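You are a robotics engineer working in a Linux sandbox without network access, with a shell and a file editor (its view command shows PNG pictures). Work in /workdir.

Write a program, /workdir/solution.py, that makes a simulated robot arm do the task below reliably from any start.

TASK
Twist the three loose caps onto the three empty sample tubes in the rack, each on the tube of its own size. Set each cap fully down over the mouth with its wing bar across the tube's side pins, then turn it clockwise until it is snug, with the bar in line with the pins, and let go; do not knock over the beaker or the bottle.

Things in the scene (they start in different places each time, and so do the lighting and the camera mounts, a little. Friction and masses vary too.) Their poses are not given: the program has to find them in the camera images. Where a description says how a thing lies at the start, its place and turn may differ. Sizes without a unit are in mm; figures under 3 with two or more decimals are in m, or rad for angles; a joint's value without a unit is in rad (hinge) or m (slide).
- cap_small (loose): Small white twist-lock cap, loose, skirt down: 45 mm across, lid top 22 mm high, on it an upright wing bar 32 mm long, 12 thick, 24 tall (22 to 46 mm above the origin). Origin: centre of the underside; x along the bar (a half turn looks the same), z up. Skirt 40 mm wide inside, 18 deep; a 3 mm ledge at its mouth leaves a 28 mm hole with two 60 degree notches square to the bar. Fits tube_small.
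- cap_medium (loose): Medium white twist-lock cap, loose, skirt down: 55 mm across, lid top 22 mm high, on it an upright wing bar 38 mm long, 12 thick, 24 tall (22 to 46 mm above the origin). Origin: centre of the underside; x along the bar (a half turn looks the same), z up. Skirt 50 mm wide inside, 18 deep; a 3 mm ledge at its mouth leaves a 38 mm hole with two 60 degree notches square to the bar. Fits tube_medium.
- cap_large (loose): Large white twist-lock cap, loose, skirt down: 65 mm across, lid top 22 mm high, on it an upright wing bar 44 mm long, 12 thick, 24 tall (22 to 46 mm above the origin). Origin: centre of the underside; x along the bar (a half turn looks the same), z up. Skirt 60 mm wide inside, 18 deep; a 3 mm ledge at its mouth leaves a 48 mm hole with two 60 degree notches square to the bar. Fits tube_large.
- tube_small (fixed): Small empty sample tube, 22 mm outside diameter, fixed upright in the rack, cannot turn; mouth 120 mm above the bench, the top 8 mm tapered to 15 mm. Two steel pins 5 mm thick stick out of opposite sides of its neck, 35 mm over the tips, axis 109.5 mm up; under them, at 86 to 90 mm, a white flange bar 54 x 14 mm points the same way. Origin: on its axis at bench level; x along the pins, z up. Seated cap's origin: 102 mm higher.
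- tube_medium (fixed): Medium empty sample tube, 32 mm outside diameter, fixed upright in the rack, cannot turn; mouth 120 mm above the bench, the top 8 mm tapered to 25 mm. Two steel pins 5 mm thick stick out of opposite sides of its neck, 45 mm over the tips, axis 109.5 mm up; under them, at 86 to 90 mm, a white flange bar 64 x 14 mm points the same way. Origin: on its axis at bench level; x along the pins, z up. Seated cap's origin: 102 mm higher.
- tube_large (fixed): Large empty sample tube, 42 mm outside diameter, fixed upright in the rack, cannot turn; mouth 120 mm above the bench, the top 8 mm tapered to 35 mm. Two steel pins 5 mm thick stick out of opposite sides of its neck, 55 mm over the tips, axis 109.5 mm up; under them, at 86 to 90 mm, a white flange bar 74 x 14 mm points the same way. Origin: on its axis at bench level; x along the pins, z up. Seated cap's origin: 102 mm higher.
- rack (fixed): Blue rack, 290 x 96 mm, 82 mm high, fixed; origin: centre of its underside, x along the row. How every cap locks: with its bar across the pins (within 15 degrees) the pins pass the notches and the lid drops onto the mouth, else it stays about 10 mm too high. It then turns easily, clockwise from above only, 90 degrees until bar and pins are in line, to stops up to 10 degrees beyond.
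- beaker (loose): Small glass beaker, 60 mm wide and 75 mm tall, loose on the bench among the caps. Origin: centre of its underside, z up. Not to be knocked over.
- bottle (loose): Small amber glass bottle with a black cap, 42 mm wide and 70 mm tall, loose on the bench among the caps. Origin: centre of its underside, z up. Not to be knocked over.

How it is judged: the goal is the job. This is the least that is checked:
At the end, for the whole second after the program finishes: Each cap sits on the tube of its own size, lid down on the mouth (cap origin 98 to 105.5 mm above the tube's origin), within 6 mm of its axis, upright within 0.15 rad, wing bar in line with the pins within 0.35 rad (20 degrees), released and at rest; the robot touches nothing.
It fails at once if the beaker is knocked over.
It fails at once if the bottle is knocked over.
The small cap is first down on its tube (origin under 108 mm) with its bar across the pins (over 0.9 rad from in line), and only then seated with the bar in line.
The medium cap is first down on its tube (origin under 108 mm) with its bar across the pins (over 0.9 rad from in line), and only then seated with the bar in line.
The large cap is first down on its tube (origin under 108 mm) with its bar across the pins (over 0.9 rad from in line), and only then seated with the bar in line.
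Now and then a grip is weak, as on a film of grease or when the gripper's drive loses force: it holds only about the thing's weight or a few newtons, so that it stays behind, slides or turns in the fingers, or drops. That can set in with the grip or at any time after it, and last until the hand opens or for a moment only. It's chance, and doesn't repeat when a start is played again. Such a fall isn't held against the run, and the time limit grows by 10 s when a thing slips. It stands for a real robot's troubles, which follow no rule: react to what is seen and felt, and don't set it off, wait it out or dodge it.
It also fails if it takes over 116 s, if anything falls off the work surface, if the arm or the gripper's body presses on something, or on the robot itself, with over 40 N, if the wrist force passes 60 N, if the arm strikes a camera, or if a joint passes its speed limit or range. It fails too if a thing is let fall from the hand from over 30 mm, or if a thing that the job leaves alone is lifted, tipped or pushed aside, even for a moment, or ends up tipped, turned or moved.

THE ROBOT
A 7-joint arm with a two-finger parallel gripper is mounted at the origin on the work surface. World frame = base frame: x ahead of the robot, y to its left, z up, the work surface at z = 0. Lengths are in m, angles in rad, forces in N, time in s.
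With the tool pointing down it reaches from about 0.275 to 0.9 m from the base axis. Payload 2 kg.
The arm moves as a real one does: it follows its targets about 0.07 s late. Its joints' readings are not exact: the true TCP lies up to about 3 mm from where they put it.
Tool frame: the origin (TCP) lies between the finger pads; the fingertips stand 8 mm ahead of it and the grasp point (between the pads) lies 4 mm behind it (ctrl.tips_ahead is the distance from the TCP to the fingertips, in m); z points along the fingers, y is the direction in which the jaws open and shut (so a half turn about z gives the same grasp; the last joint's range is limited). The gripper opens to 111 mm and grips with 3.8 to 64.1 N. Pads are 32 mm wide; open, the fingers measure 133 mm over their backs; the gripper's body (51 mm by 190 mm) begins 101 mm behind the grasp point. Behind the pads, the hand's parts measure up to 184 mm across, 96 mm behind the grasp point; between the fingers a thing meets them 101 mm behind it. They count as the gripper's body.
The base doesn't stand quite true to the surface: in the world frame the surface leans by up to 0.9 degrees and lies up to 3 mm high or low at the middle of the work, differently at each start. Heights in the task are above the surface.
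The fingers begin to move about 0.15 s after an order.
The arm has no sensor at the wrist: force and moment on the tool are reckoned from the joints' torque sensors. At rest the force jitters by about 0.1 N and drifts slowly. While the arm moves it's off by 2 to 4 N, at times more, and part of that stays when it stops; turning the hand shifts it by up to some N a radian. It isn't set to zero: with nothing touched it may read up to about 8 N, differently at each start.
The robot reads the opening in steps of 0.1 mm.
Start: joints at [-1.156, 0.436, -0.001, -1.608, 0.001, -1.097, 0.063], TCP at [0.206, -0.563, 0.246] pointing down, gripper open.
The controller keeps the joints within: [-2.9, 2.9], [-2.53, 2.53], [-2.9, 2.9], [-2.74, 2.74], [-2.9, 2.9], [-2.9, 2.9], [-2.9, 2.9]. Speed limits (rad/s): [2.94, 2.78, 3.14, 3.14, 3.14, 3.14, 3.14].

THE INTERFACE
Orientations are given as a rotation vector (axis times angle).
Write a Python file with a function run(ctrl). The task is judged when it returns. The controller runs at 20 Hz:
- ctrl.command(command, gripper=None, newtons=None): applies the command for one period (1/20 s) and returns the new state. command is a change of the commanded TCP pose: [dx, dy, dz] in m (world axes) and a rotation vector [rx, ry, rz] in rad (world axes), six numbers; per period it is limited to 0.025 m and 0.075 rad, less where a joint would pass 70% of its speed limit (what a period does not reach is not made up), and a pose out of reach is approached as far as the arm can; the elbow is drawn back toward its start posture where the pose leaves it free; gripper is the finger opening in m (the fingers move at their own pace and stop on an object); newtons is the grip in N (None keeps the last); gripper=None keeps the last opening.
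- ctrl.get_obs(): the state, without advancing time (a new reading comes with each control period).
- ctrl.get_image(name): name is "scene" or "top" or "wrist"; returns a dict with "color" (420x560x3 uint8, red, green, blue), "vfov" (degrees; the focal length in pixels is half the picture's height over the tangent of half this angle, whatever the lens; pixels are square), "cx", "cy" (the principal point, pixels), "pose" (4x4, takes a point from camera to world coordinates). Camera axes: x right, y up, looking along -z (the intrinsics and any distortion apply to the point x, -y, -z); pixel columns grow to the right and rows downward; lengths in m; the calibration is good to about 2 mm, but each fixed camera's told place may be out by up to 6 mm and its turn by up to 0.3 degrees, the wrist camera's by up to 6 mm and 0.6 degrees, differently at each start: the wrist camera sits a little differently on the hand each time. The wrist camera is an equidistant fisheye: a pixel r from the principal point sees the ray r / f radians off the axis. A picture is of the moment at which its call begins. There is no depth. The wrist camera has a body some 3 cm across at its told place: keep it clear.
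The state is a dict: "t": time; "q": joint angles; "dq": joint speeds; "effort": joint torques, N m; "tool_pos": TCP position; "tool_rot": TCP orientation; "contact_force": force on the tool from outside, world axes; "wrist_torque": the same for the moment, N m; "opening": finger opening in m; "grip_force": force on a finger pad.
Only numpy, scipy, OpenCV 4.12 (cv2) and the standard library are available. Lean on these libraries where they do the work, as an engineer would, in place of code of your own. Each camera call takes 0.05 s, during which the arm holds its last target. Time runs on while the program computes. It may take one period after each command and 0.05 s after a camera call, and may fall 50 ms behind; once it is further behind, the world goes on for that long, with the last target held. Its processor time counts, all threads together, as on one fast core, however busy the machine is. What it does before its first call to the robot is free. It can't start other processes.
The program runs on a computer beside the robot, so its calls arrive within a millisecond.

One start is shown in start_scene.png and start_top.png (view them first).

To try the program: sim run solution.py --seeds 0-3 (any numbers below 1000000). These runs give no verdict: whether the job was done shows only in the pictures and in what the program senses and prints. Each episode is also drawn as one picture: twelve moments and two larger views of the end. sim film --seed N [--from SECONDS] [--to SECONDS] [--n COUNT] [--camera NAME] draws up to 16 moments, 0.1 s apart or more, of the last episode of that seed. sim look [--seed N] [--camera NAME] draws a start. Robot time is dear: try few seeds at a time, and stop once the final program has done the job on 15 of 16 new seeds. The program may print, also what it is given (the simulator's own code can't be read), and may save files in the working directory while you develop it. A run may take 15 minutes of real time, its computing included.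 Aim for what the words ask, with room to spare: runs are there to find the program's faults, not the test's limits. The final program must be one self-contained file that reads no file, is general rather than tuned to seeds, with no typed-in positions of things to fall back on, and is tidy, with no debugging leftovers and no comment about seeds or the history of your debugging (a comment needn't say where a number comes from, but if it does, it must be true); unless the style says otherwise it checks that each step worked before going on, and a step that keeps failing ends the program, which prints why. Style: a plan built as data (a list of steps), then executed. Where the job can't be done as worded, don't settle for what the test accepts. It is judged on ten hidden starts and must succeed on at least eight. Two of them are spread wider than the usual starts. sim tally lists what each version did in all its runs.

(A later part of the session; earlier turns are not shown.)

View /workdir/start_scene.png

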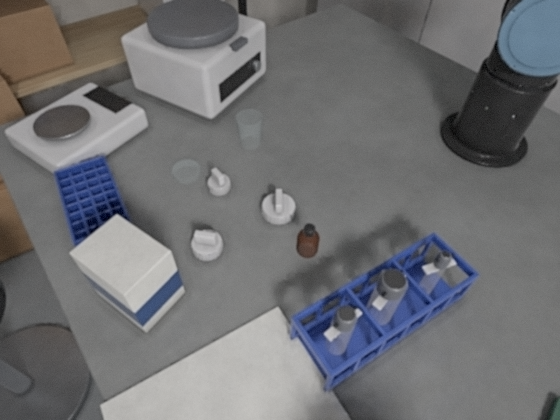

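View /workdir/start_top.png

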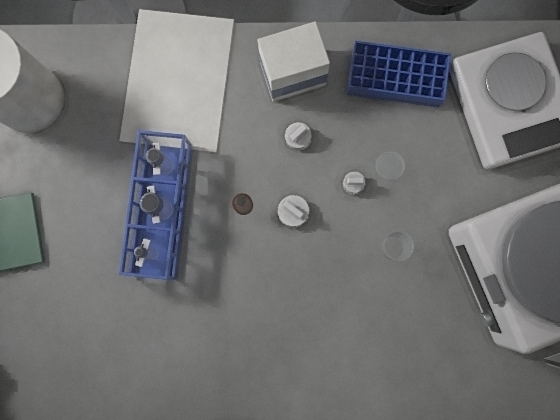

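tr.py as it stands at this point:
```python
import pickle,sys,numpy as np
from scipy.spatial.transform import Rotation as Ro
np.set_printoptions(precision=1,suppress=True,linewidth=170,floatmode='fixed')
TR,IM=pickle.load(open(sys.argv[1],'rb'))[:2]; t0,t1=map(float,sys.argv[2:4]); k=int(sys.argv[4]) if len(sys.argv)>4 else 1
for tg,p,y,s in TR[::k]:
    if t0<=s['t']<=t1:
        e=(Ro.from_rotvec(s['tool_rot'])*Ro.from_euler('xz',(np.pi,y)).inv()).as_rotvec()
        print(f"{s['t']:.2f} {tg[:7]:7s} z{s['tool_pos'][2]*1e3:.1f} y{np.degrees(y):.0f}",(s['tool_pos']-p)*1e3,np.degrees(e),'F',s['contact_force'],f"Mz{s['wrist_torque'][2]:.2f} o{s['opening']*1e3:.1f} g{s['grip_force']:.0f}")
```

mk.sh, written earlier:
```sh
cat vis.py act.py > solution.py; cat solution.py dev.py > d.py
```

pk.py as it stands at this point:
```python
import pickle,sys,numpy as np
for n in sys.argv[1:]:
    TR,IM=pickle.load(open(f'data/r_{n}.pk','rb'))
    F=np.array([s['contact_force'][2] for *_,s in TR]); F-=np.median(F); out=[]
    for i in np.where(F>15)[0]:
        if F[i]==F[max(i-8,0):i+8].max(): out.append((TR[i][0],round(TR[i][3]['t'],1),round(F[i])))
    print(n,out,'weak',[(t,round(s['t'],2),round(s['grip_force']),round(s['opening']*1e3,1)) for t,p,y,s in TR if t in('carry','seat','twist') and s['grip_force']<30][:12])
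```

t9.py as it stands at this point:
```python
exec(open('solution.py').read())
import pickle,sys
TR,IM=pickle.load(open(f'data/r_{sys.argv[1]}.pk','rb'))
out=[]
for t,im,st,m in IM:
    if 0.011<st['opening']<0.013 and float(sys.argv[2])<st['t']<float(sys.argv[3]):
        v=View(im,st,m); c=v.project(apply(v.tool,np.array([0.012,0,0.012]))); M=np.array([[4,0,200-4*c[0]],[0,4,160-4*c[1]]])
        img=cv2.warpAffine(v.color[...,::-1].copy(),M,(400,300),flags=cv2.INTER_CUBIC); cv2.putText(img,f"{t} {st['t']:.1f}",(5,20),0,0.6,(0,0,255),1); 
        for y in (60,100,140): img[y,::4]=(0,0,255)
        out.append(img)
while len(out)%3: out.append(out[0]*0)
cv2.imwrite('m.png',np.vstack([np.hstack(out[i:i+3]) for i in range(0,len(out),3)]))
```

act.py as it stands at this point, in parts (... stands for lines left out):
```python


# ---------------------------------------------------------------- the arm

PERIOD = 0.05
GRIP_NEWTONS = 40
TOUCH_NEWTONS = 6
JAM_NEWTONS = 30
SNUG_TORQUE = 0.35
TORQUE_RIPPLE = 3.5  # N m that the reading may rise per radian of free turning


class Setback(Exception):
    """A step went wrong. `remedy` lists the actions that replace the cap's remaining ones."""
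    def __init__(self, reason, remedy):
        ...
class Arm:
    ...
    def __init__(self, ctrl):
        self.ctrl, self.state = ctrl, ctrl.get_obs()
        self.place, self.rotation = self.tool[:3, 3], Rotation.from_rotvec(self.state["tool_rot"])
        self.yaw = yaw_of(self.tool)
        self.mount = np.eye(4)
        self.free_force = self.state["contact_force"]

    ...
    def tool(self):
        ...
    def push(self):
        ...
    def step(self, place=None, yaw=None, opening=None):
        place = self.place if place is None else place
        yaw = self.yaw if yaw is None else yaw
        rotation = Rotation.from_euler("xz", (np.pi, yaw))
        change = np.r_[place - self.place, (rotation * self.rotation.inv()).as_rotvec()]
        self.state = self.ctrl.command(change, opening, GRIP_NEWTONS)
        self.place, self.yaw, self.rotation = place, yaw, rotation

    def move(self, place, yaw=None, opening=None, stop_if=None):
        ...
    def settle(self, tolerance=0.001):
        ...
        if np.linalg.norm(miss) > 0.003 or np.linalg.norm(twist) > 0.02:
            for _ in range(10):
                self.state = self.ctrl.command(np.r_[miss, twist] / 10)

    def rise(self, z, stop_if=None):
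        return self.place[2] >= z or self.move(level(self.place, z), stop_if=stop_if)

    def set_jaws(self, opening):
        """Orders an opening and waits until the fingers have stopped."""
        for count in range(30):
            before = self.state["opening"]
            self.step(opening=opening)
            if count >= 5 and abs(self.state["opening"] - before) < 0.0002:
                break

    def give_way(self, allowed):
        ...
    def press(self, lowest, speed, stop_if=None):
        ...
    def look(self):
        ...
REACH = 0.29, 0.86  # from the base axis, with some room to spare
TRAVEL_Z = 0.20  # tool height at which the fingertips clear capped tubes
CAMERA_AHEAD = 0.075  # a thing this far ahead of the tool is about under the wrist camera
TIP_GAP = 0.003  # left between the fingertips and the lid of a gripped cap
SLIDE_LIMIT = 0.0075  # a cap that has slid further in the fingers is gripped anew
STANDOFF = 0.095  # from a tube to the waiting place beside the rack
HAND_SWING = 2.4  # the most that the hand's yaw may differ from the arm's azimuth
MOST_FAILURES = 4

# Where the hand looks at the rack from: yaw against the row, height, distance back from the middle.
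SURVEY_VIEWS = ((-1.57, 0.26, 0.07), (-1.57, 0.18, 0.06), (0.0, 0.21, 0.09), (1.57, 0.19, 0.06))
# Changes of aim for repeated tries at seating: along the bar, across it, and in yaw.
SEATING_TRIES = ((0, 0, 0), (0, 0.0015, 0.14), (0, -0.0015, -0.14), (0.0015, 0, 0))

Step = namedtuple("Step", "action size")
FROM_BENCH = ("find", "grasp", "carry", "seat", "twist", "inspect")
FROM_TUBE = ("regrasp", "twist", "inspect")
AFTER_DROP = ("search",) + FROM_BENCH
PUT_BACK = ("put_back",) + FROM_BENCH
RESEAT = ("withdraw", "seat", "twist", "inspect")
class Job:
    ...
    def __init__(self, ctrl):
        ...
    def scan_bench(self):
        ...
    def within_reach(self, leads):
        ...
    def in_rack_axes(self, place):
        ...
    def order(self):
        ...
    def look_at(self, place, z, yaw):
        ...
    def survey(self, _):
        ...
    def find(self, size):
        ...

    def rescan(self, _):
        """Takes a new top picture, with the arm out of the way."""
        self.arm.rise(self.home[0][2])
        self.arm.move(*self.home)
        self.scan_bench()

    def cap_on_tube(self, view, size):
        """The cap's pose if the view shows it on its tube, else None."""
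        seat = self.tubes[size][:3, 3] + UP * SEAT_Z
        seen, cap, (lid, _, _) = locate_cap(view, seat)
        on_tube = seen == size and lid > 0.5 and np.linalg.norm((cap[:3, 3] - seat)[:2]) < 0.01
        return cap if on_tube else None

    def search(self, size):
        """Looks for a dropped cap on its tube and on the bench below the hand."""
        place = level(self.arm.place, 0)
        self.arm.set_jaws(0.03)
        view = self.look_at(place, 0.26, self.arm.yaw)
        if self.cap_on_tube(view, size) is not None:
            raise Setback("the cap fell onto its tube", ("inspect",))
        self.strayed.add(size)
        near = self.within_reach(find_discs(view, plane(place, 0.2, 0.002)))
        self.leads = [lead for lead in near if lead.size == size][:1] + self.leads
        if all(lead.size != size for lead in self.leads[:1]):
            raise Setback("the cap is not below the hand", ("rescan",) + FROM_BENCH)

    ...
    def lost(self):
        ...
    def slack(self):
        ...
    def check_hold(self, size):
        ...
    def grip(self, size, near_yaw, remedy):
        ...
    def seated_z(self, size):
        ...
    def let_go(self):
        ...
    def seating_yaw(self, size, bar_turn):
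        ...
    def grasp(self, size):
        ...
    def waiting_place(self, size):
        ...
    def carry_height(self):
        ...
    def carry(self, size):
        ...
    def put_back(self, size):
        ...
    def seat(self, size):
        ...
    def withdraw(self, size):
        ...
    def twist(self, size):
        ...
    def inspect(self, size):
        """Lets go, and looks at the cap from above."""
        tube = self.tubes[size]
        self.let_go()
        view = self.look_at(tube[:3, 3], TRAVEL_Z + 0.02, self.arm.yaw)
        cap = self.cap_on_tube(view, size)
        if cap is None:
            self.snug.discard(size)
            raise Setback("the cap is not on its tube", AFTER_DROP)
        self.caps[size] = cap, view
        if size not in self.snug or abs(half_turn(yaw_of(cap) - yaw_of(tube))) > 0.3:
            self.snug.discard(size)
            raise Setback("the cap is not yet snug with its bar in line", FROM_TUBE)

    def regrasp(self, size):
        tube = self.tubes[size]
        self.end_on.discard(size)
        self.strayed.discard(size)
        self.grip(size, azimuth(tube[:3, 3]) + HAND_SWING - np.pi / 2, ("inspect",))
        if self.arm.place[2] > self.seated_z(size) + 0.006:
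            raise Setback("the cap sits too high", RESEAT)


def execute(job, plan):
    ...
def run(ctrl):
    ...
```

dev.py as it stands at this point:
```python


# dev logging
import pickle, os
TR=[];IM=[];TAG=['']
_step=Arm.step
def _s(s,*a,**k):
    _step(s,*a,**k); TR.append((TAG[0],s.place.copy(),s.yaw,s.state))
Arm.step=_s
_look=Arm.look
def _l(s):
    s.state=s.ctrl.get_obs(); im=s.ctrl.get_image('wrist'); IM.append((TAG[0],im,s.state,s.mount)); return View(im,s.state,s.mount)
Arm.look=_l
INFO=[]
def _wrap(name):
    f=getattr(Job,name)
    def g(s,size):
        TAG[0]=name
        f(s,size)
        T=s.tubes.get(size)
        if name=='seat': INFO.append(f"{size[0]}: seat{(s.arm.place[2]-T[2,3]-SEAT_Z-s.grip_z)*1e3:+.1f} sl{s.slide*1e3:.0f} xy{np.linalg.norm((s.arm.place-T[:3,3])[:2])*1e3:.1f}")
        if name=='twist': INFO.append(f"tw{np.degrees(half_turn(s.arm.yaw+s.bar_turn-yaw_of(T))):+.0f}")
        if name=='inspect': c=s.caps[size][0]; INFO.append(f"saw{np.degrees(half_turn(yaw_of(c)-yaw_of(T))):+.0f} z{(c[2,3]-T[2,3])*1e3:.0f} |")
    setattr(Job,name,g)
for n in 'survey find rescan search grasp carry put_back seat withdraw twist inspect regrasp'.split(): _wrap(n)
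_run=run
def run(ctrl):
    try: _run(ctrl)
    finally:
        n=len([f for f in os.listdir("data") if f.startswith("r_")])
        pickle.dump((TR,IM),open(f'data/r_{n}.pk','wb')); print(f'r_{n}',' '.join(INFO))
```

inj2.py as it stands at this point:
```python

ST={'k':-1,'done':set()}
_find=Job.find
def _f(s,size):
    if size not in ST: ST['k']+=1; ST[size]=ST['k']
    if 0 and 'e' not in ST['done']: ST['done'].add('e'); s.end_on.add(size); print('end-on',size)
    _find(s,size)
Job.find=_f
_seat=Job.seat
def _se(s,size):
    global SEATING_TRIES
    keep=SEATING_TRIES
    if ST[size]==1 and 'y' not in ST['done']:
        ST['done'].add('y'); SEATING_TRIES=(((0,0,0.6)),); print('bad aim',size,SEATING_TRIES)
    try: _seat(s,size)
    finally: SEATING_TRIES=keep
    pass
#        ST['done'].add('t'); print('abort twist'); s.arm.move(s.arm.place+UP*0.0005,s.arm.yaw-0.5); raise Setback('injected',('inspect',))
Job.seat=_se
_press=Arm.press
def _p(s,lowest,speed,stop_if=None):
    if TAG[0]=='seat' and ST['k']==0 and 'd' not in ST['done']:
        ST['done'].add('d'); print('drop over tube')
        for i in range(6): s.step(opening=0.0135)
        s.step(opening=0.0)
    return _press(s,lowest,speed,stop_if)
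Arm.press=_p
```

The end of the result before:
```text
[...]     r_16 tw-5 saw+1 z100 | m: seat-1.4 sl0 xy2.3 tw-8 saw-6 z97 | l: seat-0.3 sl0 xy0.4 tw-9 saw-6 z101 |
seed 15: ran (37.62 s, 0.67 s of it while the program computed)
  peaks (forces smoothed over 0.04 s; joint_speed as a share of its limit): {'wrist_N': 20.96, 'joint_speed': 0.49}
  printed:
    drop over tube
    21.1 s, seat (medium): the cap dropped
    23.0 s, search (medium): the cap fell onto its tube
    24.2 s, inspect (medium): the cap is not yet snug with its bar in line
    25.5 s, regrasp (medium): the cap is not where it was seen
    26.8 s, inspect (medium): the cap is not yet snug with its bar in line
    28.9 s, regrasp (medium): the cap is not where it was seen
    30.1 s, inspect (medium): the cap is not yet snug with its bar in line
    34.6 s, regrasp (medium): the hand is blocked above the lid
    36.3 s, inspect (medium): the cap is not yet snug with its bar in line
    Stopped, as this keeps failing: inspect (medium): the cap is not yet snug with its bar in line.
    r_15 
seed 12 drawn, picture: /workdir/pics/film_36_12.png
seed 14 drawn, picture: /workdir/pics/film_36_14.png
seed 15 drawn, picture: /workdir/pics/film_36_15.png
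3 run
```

```bash
cd /workdir; cat > t11.py <<'E'
exec(open('solution.py').read())
import pickle,sys
rows=[]
for n in (14,15):
  TR,IM=pickle.load(open(f'data/r_{n}.pk','rb'))
  p=[q for t,q,y,s in TR if t=='search'][0]
  out=[]
  for t,im,st,m in IM:
    if t in('search','inspect','regrasp') and len(out)<5:
        v=View(im,st,m); c=v.project(level(p,0.125)); M=np.array([[3,0,180-3*c[0]],[0,3,180-3*c[1]]])
        img=cv2.warpAffine(v.color[...,::-1].copy(),M,(360,360),flags=cv2.INTER_CUBIC); cv2.putText(img,f"{t} {st['t']:.1f}",(5,20),0,0.6,(0,0,255),1); 
        size,q,sup=locate_cap(v,level(p,0.102)); print(n,t,size,(q[:3,3]-level(p,0)).round(4),np.round(sup,2))
        for e in (lid_edge(size)[::2],bar_edge(size)):
            for u in v.project(apply(q,e[:,:3])): cv2.circle(img,tuple(int(round(a)) for a in M@np.r_[u,1]),1,(0,0,255),-1)
        out.append(img)
  rows.append(np.hstack(out))
cv2.imwrite('m.png',np.vstack(rows))
E
python3 t11.py; python3 tr.py data/r_14.pk 19.9 21.2 2; python3 tr.py data/r_14.pk 32.4 33; sim film --seed 12 --from 19.9 --to 22 --n 12 --camera wrist
```

View /workdir/m.png

```text
14 search medium [-0.0077 -0.0002  0.1166] [0.86 0.34 0.  ]
14 inspect medium [-0.0073 -0.0006  0.1131] [0.81 0.31 0.  ]
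14 regrasp large [-0.0055 -0.0051  0.0919] [0.47 0.38 0.  ]
14 inspect medium [-0.0076 -0.0016  0.1137] [0.83 0.22 0.  ]
14 regrasp medium [-0.0042 -0.0012  0.1094] [0.6  0.22 0.27]
15 search medium [ 0.0051 -0.0017  0.1087] [0.61 0.12 0.  ]
15 inspect medium [ 0.0065 -0.0019  0.1025] [0.62 0.16 0.  ]
15 regrasp medium [ 0.0118 -0.0049  0.1063] [0.65 0.26 0.48]
15 inspect medium [ 0.0036 -0.0019  0.1146] [0.83 0.25 0.  ]
15 regrasp medium [0.009  0.002  0.1168] [0.82 0.28 0.17]
19.99 seat    z162.0 y82 [-0.5  3.0 -0.8] [0.0 0.0 0.2] F [ 3.9  4.5 -1.7] Mz-1.04 o11.8 g40
20.09 seat    z162.4 y82 [ 0.1 -0.2 -0.4] [-0.0  0.0 -0.0] F [ 3.8  4.4 -1.4] Mz-1.13 o11.8 g40
20.19 seat    z162.7 y82 [ 0.3 -1.3 -0.1] [-0.0 -0.0 -0.1] F [ 4.2  4.8 -1.0] Mz-1.19 o11.8 g40
20.29 seat    z162.9 y82 [ 0.2 -0.9  0.1] [-0.0 -0.0 -0.1] F [ 4.4  4.9 -1.2] Mz-1.19 o11.8 g40
20.39 seat    z162.9 y82 [ 0.0 -0.5  0.1] [-0.0  0.0 -0.0] F [ 4.5  4.8 -1.2] Mz-1.19 o11.8 g40
20.49 seat    z162.9 y82 [-0.1 -0.2  0.1] [-0.0  0.0 -0.0] F [ 4.5  4.8 -0.8] Mz-1.20 o12.9 g0
20.59 seat    z162.9 y82 [-0.1 -0.1  0.1] [-0.0  0.0 -0.0] F [ 4.6  5.0 -0.7] Mz-1.23 o13.4 g0
20.69 seat    z162.9 y82 [-0.2 -0.1  0.6] [-0.0  0.0 -0.0] F [ 4.5  5.1 -0.6] Mz-1.23 o13.5 g0
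20.79 seat    z162.4 y82 [-0.1 -0.1  1.2] [ 0.0 -0.0 -0.0] F [ 4.6  4.9 -0.8] Mz-1.22 o7.3 g0
20.89 search  z161.9 y82 [-0.1 -0.1  0.7] [ 0.0 -0.0 -0.0] F [ 4.5  4.7 -0.9] Mz-1.18 o0.9 g0
20.99 search  z161.7 y82 [-0.1 -0.0  0.6] [ 0.0 -0.0 -0.0] F [ 4.4  4.8 -0.8] Mz-1.20 o6.7 g0
21.09 search  z161.6 y82 [-0.0 -0.0  0.4] [ 0.0 -0.0 -0.0] F [ 4.5  4.9 -0.9] Mz-1.18 o26.0 g0
21.19 search  z161.4 y82 [-0.1 -0.0  0.2] [ 0.0 -0.0 -0.0] F [ 4.4  4.7 -1.0] Mz-1.18 o29.5 g0
32.44 regrasp z154.9 y-23 [-0.1 -0.0  0.6] [-0.0  0.0 -0.0] F [ 1.4  3.1 -0.4] Mz0.21 o26.0 g0
32.49 regrasp z154.4 y-23 [-0.1 -0.0  0.6] [-0.0  0.0 -0.0] F [ 1.6  3.3 -0.7] Mz0.22 o26.0 g0
32.54 regrasp z154.0 y-23 [-0.1 -0.1  0.6] [-0.0  0.0 -0.0] F [ 2.0  3.4 -0.7] Mz0.16 o26.0 g0
32.59 regrasp z153.5 y-23 [-0.1 -0.1  0.6] [-0.0  0.0 -0.0] F [ 2.2  3.4 -0.8] Mz0.17 o26.0 g0
32.64 regrasp z153.1 y-23 [-0.1 -0.1  0.6] [-0.0  0.0  0.0] F [2.0 3.3 0.0] Mz0.16 o26.0 g0
32.69 regrasp z152.7 y-23 [-0.1 -0.1  0.7] [-0.0  0.0  0.0] F [1.9 3.0 1.9] Mz0.12 o26.0 g1
32.74 regrasp z152.4 y-23 [-0.0 -0.3  0.8] [-0.0  0.0  0.0] F [1.3 2.7 3.4] Mz0.15 o26.0 g2
32.79 regrasp z152.2 y-23 [ 0.0 -0.4  1.0] [-0.0 -0.0  0.0] F [0.9 2.1 5.4] Mz0.16 o26.0 g3
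32.84 regrasp z152.0 y-23 [ 0.0 -0.6 -0.4] [-0.1  0.0  0.0] F [0.6 2.1 5.9] Mz0.20 o26.0 g3
32.89 inspect z152.2 y-23 [ 0.1 -0.6 -0.2] [-0.1 -0.0 -0.0] F [0.5 2.3 3.1] Mz0.21 o26.0 g2
32.94 inspect z152.5 y-23 [ 0.2 -0.4  0.1] [-0.0 -0.0 -0.0] F [0.7 2.6 1.5] Mz0.23 o26.0 g1
32.99 inspect z152.6 y-23 [ 0.1 -0.3  0.3] [-0.0 -0.0 -0.0] F [1.1 2.5 1.2] Mz0.19 o26.0 g1
picture: /workdir/pics/part_0_12.png
```

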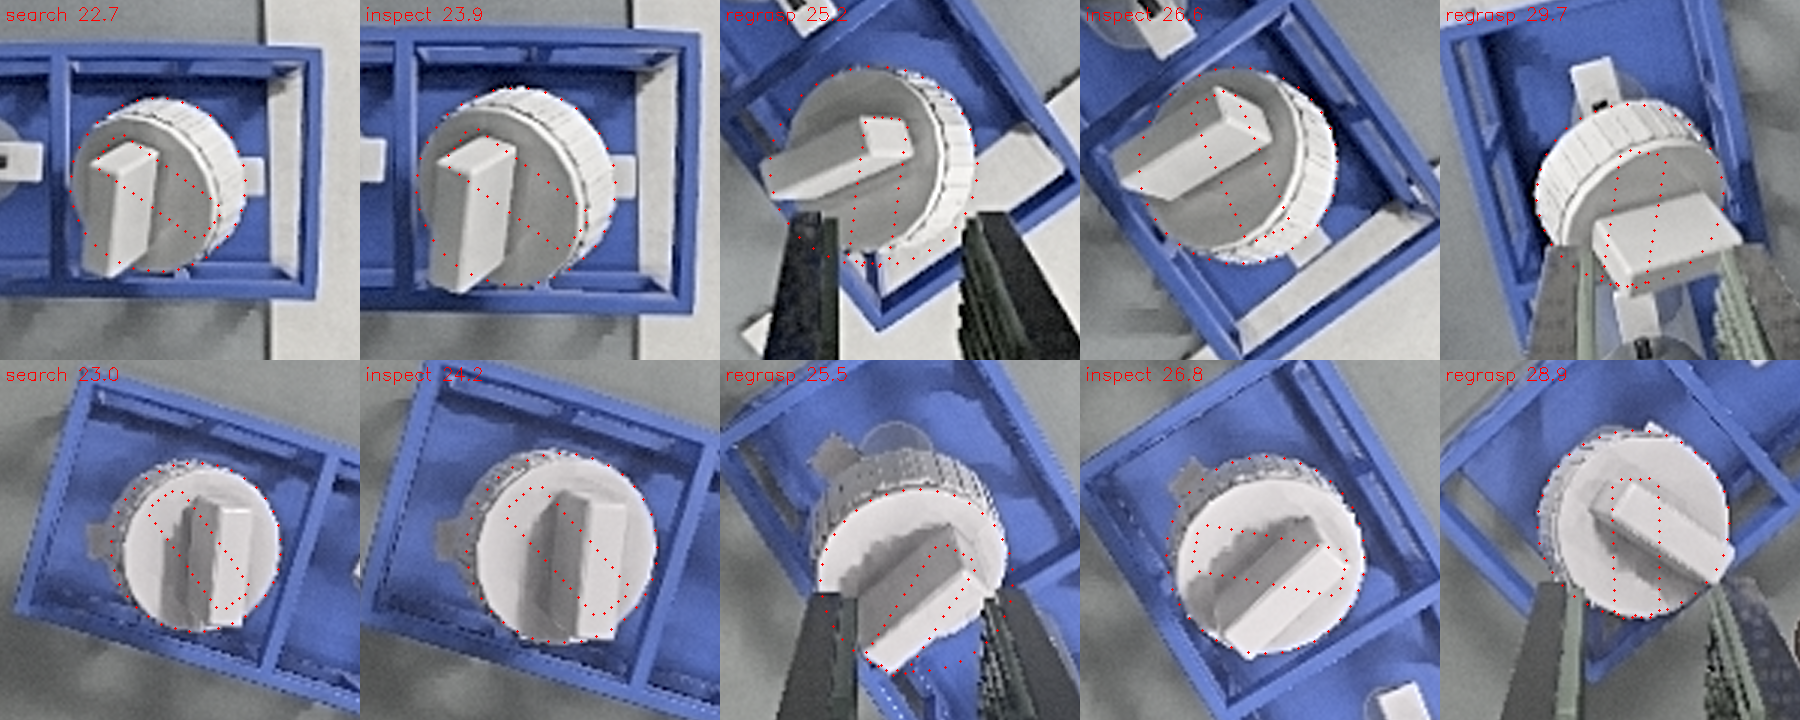

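```bash
cd /workdir; sim film --seed 12 --from 20.3 --to 21.1 --n 9 --camera wrist
```

```text
picture: /workdir/pics/part_1_12.png
```

View /workdir/pics/part_1_12.png

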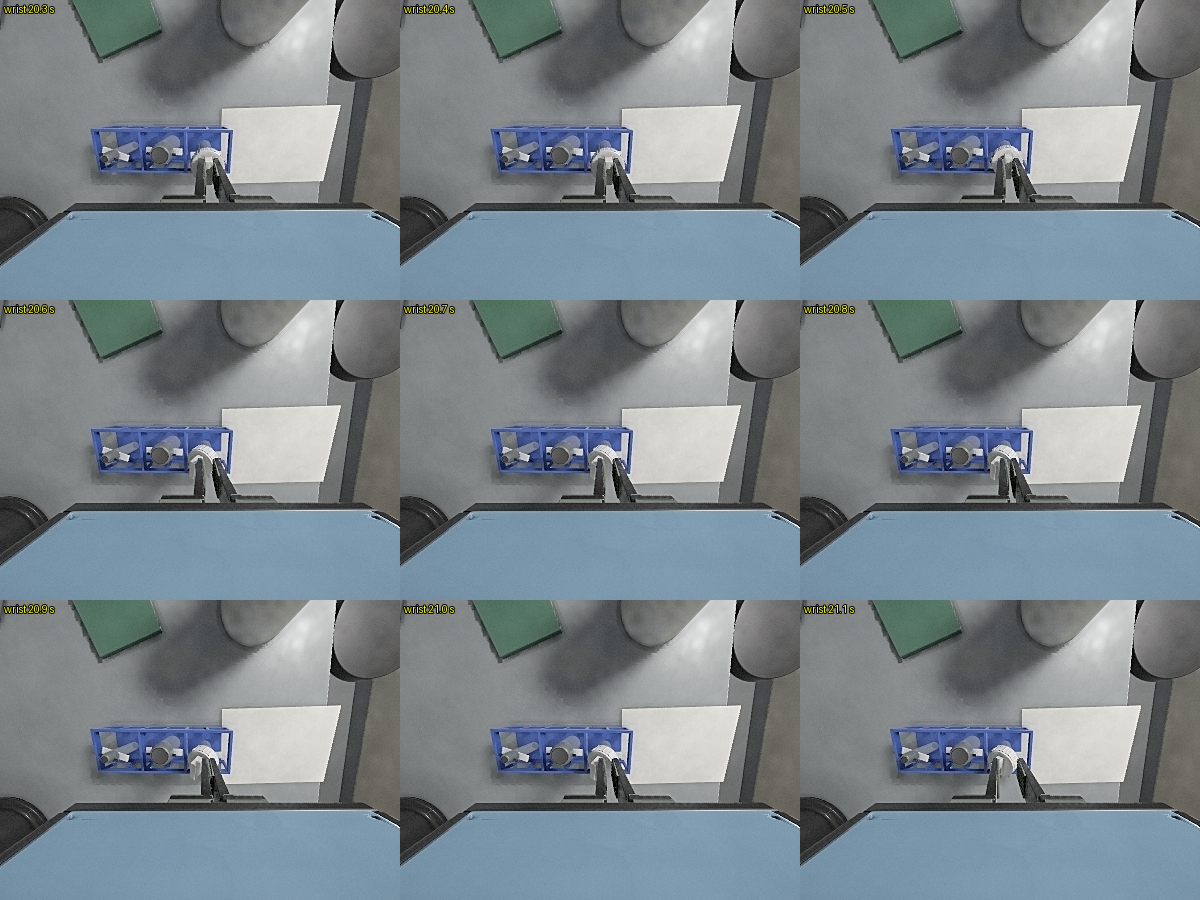

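```bash
cd /workdir; python3 - <<'E'
def rep(a,b):
    global s
    assert s.count(a)==1,a
    s=s.replace(a,b)
def between(a,b,new):
    global s
    i=s.index(a);j=s.index(b,i); s=s[:i]+new+s[j:]
s=open('act.py').read()
rep("GRIP_NEWTONS = 40\n","GRIP_NEWTONS = 40\nPINCH_NEWTONS = 8\n")
rep("        self.mount = np.eye(4)\n","        self.mount = np.eye(4)\n        self.newtons = GRIP_NEWTONS\n")
rep("opening, GRIP_NEWTONS)","opening, self.newtons)")
rep('''    def set_jaws(self, opening):
        """Orders an opening and waits until the fingers have stopped."""
''','''    def set_jaws(self, opening, gently=False):
        """Orders an opening and waits until the fingers have stopped."""
        self.newtons = PINCH_NEWTONS if gently else GRIP_NEWTONS
        if gently:
            for width in np.linspace(self.state["opening"], opening, 18):
                self.step(opening=width)
''')
between("    def cap_on_tube","    def search",'''    def cap_on_tube(self, view, size):
        """Whether the view shows the cap on its tube, and its pose if it sits there upright."""
        seat = self.tubes[size][:3, 3] + UP * SEAT_Z
        seen, cap, (lid, bar, _) = locate_cap(view, seat)
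        off_axis = np.linalg.norm((cap[:3, 3] - seat)[:2])
        upright_there = seen == size and off_axis < 0.008 and (bar > 0.45 or size in self.snug)
        return lid > 0.45 and off_axis < 0.02, cap if upright_there else None

''')
rep("if self.cap_on_tube(view, size) is not None:","if self.cap_on_tube(view, size)[0]:")
rep('''        cap = self.cap_on_tube(view, size)
        if cap is None:
            self.snug.discard(size)
            raise Setback("the cap is not on its tube", AFTER_DROP)
''','''        there, cap = self.cap_on_tube(view, size)
        if not there or cap is None:
            self.snug.discard(size)
            raise (Setback("the cap sits askew on its tube", ("straighten", "inspect")) if there
                   else Setback("the cap is not on its tube", AFTER_DROP))
''')
rep('''    def regrasp(self''','''    def straighten(self, size):
        """Pinches the bar of a cap that sits askew, so that it stands up over the tube's axis."""
        arm, tube = self.arm, self.tubes[size]
        self.slide, self.held_width = 0.0, BAR_THICK
        seated_z = self.seated_z(size)
        arm.move(level(tube[:3, 3], arm.place[2]), self.seating_yaw(size, 0.0), 0.062)
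        arm.move(level(arm.place, seated_z + 0.035))
        arm.settle()
        for height in (0.011, 0.005):
            arm.press(seated_z + height, 0.012)
            arm.set_jaws(0.0, gently=True)
            if not self.lost():
                arm.press(arm.place[2] - 0.014, 0.011)
                return
            arm.set_jaws(0.062)

    def regrasp(self''')
rep("MOST_FAILURES = 4","MOST_FAILURES = 5")
open('act.py','w').write(s)
s=open('dev.py').read()
s=s.replace("inspect regrasp'","inspect regrasp straighten'")
s=s.replace("_run=run",'''_pr=Arm.press
def _pp(s,*a,**k):
    if TAG[0]=='seat': TAG[0]='hover'; s.look(); TAG[0]='seat'
    return _pr(s,*a,**k)
if 'HOVER' in open('flags').read(): Arm.press=_pp
_init=Job.__init__
JOB=[]
def _i(s,c): _init(s,c); JOB.append(s)
Job.__init__=_i
_run=run''').replace("pickle.dump((TR,IM),","pickle.dump((TR,IM),").replace("; print(f'r_{n}'","; pickle.dump((JOB[0].tubes,JOB[0].rack),open(f'data/T_{n}.pk','wb')); print(f'r_{n}'")
open('dev.py','w').write(s)
E
echo HOVER > flags
cat > inj3.py <<'E'

DONE=set(); CUR=[None]
_seat=Job.seat
def _se(s,size): CUR[0]=size; _seat(s,size)
Job.seat=_se
_press=Arm.press
def _p(s,lowest,speed,stop_if=None):
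    if TAG[0]=='seat' and CUR[0] not in DONE and len(DONE)<2:
        DONE.add(CUR[0]); print('drop over tube'); TAG[0]='hover'; s.look(); TAG[0]='seat'
        for i in range(6): s.step(opening=0.0135)
        s.step(opening=0.0)
    return _press(s,lowest,speed,stop_if)
Arm.press=_p
E
sh mk.sh; cat d.py inj3.py > di.py; sim run di.py --seeds 12,15,16,17
```

```text
seed 12: ran (120.76 s, 0.76 s of it while the program computed)
  peaks (forces smoothed over 0.04 s; joint_speed as a share of its limit): {'wrist_N': 54.17, 'joint_speed': 0.49}
  printed:
    drop over tube
    20.9 s, seat (medium): the cap dropped
    22.8 s, search (medium): the cap fell onto its tube
    24.0 s, inspect (medium): the cap sits askew on its tube
    31.0 s, inspect (medium): the cap sits askew on its tube
    38.1 s, inspect (medium): the cap is not yet snug with its bar in line
    43.4 s, regrasp (medium): the cap sits too high
    48.8 s, seat (medium): the cap does not go down on the mouth
    54.5 s, seat (medium): the cap does not go down on the mouth
    drop over tube
    92.6 s, seat (small): the cap dropped
    94.5 s, search (small): the cap fell onto its tube
    95.6 s, inspect (small): the cap sits askew on its tube
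    102.5 s, inspect (small): the cap sits askew on its tube
    109.5 s, inspect (small): the cap is not on its tube
    110.8 s, search (small): the cap fell onto its tube
    112.2 s, inspect (small): the cap sits askew on its tube
    119.3 s, inspect (small): the cap sits askew on its tube
    Stopped, as this keeps failing: inspect (small): the cap sits askew on its tube.
    r_20 m: seat-1.0 sl0 xy2.0 tw-12 saw-6 z104 |
seed 15: ran (62.92 s, 0.67 s of it while the program computed)
  peaks (forces smoothed over 0.04 s; joint_speed as a share of its limit): {'wrist_N': 20.96, 'joint_speed': 0.49}
  printed:
    17.9 s, carry (medium): the grip is weak
    18.2 s, put_back (medium): the cap dropped
    20.3 s, search (medium): the cap fell onto its tube
    22.6 s, inspect (medium): the cap sits askew on its tube
    32.8 s, inspect (medium): the cap sits askew on its tube
    42.4 s, inspect (medium): the cap sits askew on its tube
    52.0 s, inspect (medium): the cap sits askew on its tube
    61.6 s, inspect (medium): the cap sits askew on its tube
    Stopped, as this keeps failing: inspect (medium): the cap sits askew on its tube.
    r_17 
seed 16: ran (92.39 s, 0.69 s of it while the program computed)
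  peaks (forces smoothed over 0.04 s; joint_speed as a share of its limit): {'wrist_N': 25.34, 'joint_speed': 0.5}
  printed:
    drop over tube
    21.0 s, seat (small): the cap dropped
    22.8 s, search (small): the cap fell onto its tube
    24.0 s, inspect (small): the cap is not yet snug with its bar in line
    drop over tube
    48.2 s, seat (large): the cap dropped
    50.1 s, search (large): the cap fell onto its tube
    51.3 s, inspect (large): the cap sits askew on its tube
    58.0 s, inspect (large): the cap is not yet snug with its bar in line
    All three caps are on and snug.
    r_18 tw-5 saw+2 z104 | tw-7 saw-4 z102 | m: seat-0.9 sl0 xy1.0 tw-6 saw-3 z100 |
seed 17: ran (100.93 s, 0.73 s of it while the program computed)
  peaks (forces smoothed over 0.04 s; joint_speed as a share of its limit): {'wrist_N': 19.52, 'joint_speed': 0.48}
  printed:
    drop over tube
    20.0 s, seat (large): the cap dropped
    21.8 s, search (large): the cap fell onto its tube
    23.0 s, inspect (large): the cap is not yet snug with its bar in line
    33.7 s, inspect (large): the cap is not yet snug with its bar in line
    drop over tube
    58.0 s, seat (medium): the cap dropped
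    59.9 s, search (medium): the cap fell onto its tube
    61.0 s, inspect (medium): the cap sits askew on its tube
    68.0 s, inspect (medium): the cap is not yet snug with its bar in line
    All three caps are on and snug.
    r_19 tw-10 tw-7 saw-5 z104 | tw-15 saw-2 z105 | s: seat-0.2 sl0 xy0.4 tw-4 saw+0 z101 |
seed 12 drawn, picture: /workdir/pics/film_40_12.png
seed 15 drawn, picture: /workdir/pics/film_40_15.png
seed 16 drawn, picture: /workdir/pics/film_40_16.png
seed 17 drawn, picture: /workdir/pics/film_40_17.png
4 run
```

```bash
cd /workdir; python3 pk.py 17 18 19 20 | cut -c1-330; cat > t11.py <<'E'
exec(open('solution.py').read())
import pickle,sys
out=[]
for a in sys.argv[1:]:
  n,size,t0,t1=a.split(':')
  TR,IM=pickle.load(open(f'data/r_{n}.pk','rb')); T,_=pickle.load(open(f'data/T_{n}.pk','rb')); p=T[size][:3,3]
  for t,im,st,m in IM:
    if t in('search','inspect','regrasp','seat') and float(t0)<st['t']<float(t1):
        v=View(im,st,m); c=v.project(p+UP*0.125); M=np.array([[2.6,0,150-2.6*c[0]],[0,2.6,150-2.6*c[1]]])
        img=cv2.warpAffine(v.color[...,::-1].copy(),M,(300,300),flags=cv2.INTER_CUBIC); cv2.putText(img,f"{n} {t} {st['t']:.1f}",(5,20),0,0.6,(0,0,255),1); 
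        sz,q,sup=locate_cap(v,p+UP*0.102); print(n,t,round(st['t'],1),sz,(q[:3,3]-p).round(4),np.round(sup,2),round(np.degrees(half_turn(yaw_of(q)-yaw_of(T[size])))),'mouth',round(fit_mouth(v,size,seek_mouth(v,size,T[size],0.004)[1])[1],2))
        for e in (lid_edge(sz)[::2],bar_edge(sz)):
            for u in v.project(apply(q,e[:,:3])): cv2.circle(img,tuple(int(round(a)) for a in M@np.r_[u,1]),1,(0,0,255),-1)
        out.append(img)
while len(out)%6: out.append(out[0]*0)
cv2.imwrite('m.png',np.vstack([np.hstack(out[i:i+6]) for i in range(0,len(out),6)]))
E
python3 t11.py 20:medium:23:52 20:small:95:120 17:medium:20:23 19:large:22:35 19:medium:60:80 18:large:51:60
```

View /workdir/m.png

```text
17 [('grasp', 16.5, 23)] weak [('carry', 17.37, 30, 11.8), ('carry', 17.42, 6, 12.0), ('carry', 17.47, 3, 12.0), ('carry', 17.52, 3, 12.0), ('carry', 17.57, 3, 12.0), ('carry', 17.62, 3, 12.0), ('carry', 17.67, 3, 12.0), ('carry', 17.72, 3, 12.0), ('carry', 17.77, 3, 12.0), ('carry', 17.82, 3, 12.0), ('carry', 17.87, 3, 12.0)]
18 [('grasp', 16.1, 29), ('regrasp', 29.7, 21), ('regrasp', 63.8, 17), ('grasp', 78.1, 25)] weak [('seat', 20.69, 0, 12.9), ('seat', 20.74, 0, 13.3), ('seat', 20.79, 0, 13.4), ('seat', 20.84, 0, 13.4), ('seat', 20.94, 0, 13.5), ('seat', 20.99, 0, 7.3), ('seat', 47.89, 0, 12.9), ('seat', 47.94, 0, 13.3), ('seat', 47.99, 0, 13.4),
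19 [('grasp', 15.9, 22), ('regrasp', 28.5, 15), ('regrasp', 41.7, 16), ('regrasp', 73.7, 20), ('grasp', 88.4, 21)] weak [('seat', 19.68, 0, 12.9), ('seat', 19.73, 0, 13.3), ('seat', 19.78, 0, 13.4), ('seat', 19.83, 0, 13.4), ('seat', 19.93, 0, 13.5), ('seat', 19.98, 0, 7.3), ('twist', 29.18, 17, 12.0), ('twist', 29.23, 8, 12.0),
20 [('straighten', 29.1, 17), ('straighten', 36.2, 16), ('put_back', 58.3, 60), ('grasp', 87.8, 18), ('inspect', 100.7, 48), ('inspect', 107.6, 39), ('inspect', 117.5, 38)] weak [('seat', 20.59, 0, 12.9), ('seat', 20.64, 0, 13.3), ('seat', 20.69, 0, 13.4), ('seat', 20.74, 0, 13.4), ('seat', 20.84, 0, 13.5), ('seat', 20.89, 0, 7.
20 inspect 24.0 medium [-0.0064 -0.0039  0.1111] [0.85 0.28 0.  ] 77 mouth 0.3
20 inspect 31.0 medium [-0.0031 -0.006   0.1114] [0.78 0.44 0.  ] 82 mouth 0.45
20 inspect 38.1 medium [-0.0027 -0.0062  0.1104] [0.74 0.53 0.  ] 88 mouth 0.32
20 regrasp 39.0 medium [-0.0019 -0.0061  0.1046] [0.6  0.53 0.12] 86 mouth 0.4
20 regrasp 43.4 small [ 0.0026 -0.0012  0.1066] [0.65 0.08 0.24] -44 mouth 0.22
20 seat 46.0 small [-0.0083  0.0018  0.1017] [0.52 0.31 0.  ] 79 mouth 1.0
20 seat 48.8 medium [-0.0007 -0.0021  0.1025] [0.7  0.25 0.22] 87 mouth 0.33
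20 seat 51.4 medium [ 0.0091 -0.0106  0.1075] [0.46 0.38 0.  ] 65 mouth 1.0
20 inspect 95.6 small [ 0.0172 -0.0049  0.0908] [0.51 0.16 0.  ] 26 mouth 0.35
20 inspect 102.5 medium [ 0.0096 -0.0017  0.0933] [0.49 0.16 0.  ] 86 mouth 0.32
20 inspect 109.5 small [ 0.0162 -0.0071  0.0931] [0.45 0.09 0.  ] -15 mouth 0.25
20 search 110.8 small [ 0.0188 -0.0016  0.088 ] [0.52 0.38 0.48] 10 mouth 0.3
20 inspect 112.2 small [ 0.0159 -0.0075  0.0911] [0.54 0.12 0.  ] -33 mouth 0.3
20 inspect 119.3 small [ 0.0144 -0.0091  0.0933] [0.56 0.19 0.  ] 7 mouth 0.25
17 search 20.3 small [0.0016 0.0096 0.1014] [0.62 0.   0.5 ] -70 mouth 1.0
17 inspect 22.6 small [0.009  0.0084 0.0964] [0.51 0.38 0.  ] -22 mouth 1.0
19 inspect 23.0 large [-0.0016 -0.0004  0.104 ] [0.93 0.84 0.  ] -89 mouth 0.32
19 regrasp 24.0 large [-0.0003  0.0031  0.1049] [0.63 0.84 0.21] -89 mouth 0.25
19 regrasp 29.0 large [-0.001   0.0039  0.1011] [0.67 0.33 0.18] 89 mouth 0.33
19 inspect 33.7 large [-0.0011  0.0017  0.1039] [1.   0.81 0.  ] -7 mouth 0.25
19 inspect 61.0 medium [-0.0065  0.001   0.1151] [0.78 0.19 0.  ] -53 mouth 0.12
19 inspect 68.0 medium [-0.0002 -0.0004  0.1066] [0.92 0.72 0.  ] -89 mouth 0.25
19 regrasp 69.0 medium [-1.000e-04 -0.000e+00  1.053e-01] [0.46 0.97 1.  ] 90 mouth 0.3
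19 regrasp 74.2 medium [-0.0014  0.004   0.1022] [0.82 0.25 0.12] 89 mouth 0.33
19 inspect 79.2 medium [-0.0009  0.0015  0.1051] [0.97 0.94 0.  ] -2 mouth 0.3
18 inspect 51.3 large [-0.0057 -0.0023  0.1086] [0.99 0.12 0.  ] 72 mouth 0.15
18 inspect 58.0 large [ 1.000e-04 -4.000e-04  1.021e-01] [0.99 0.81 0.  ] 90 mouth 0.32
18 regrasp 59.3 large [0.0006 0.     0.1016] [0.81 0.97 0.78] 90 mouth 0.38
```

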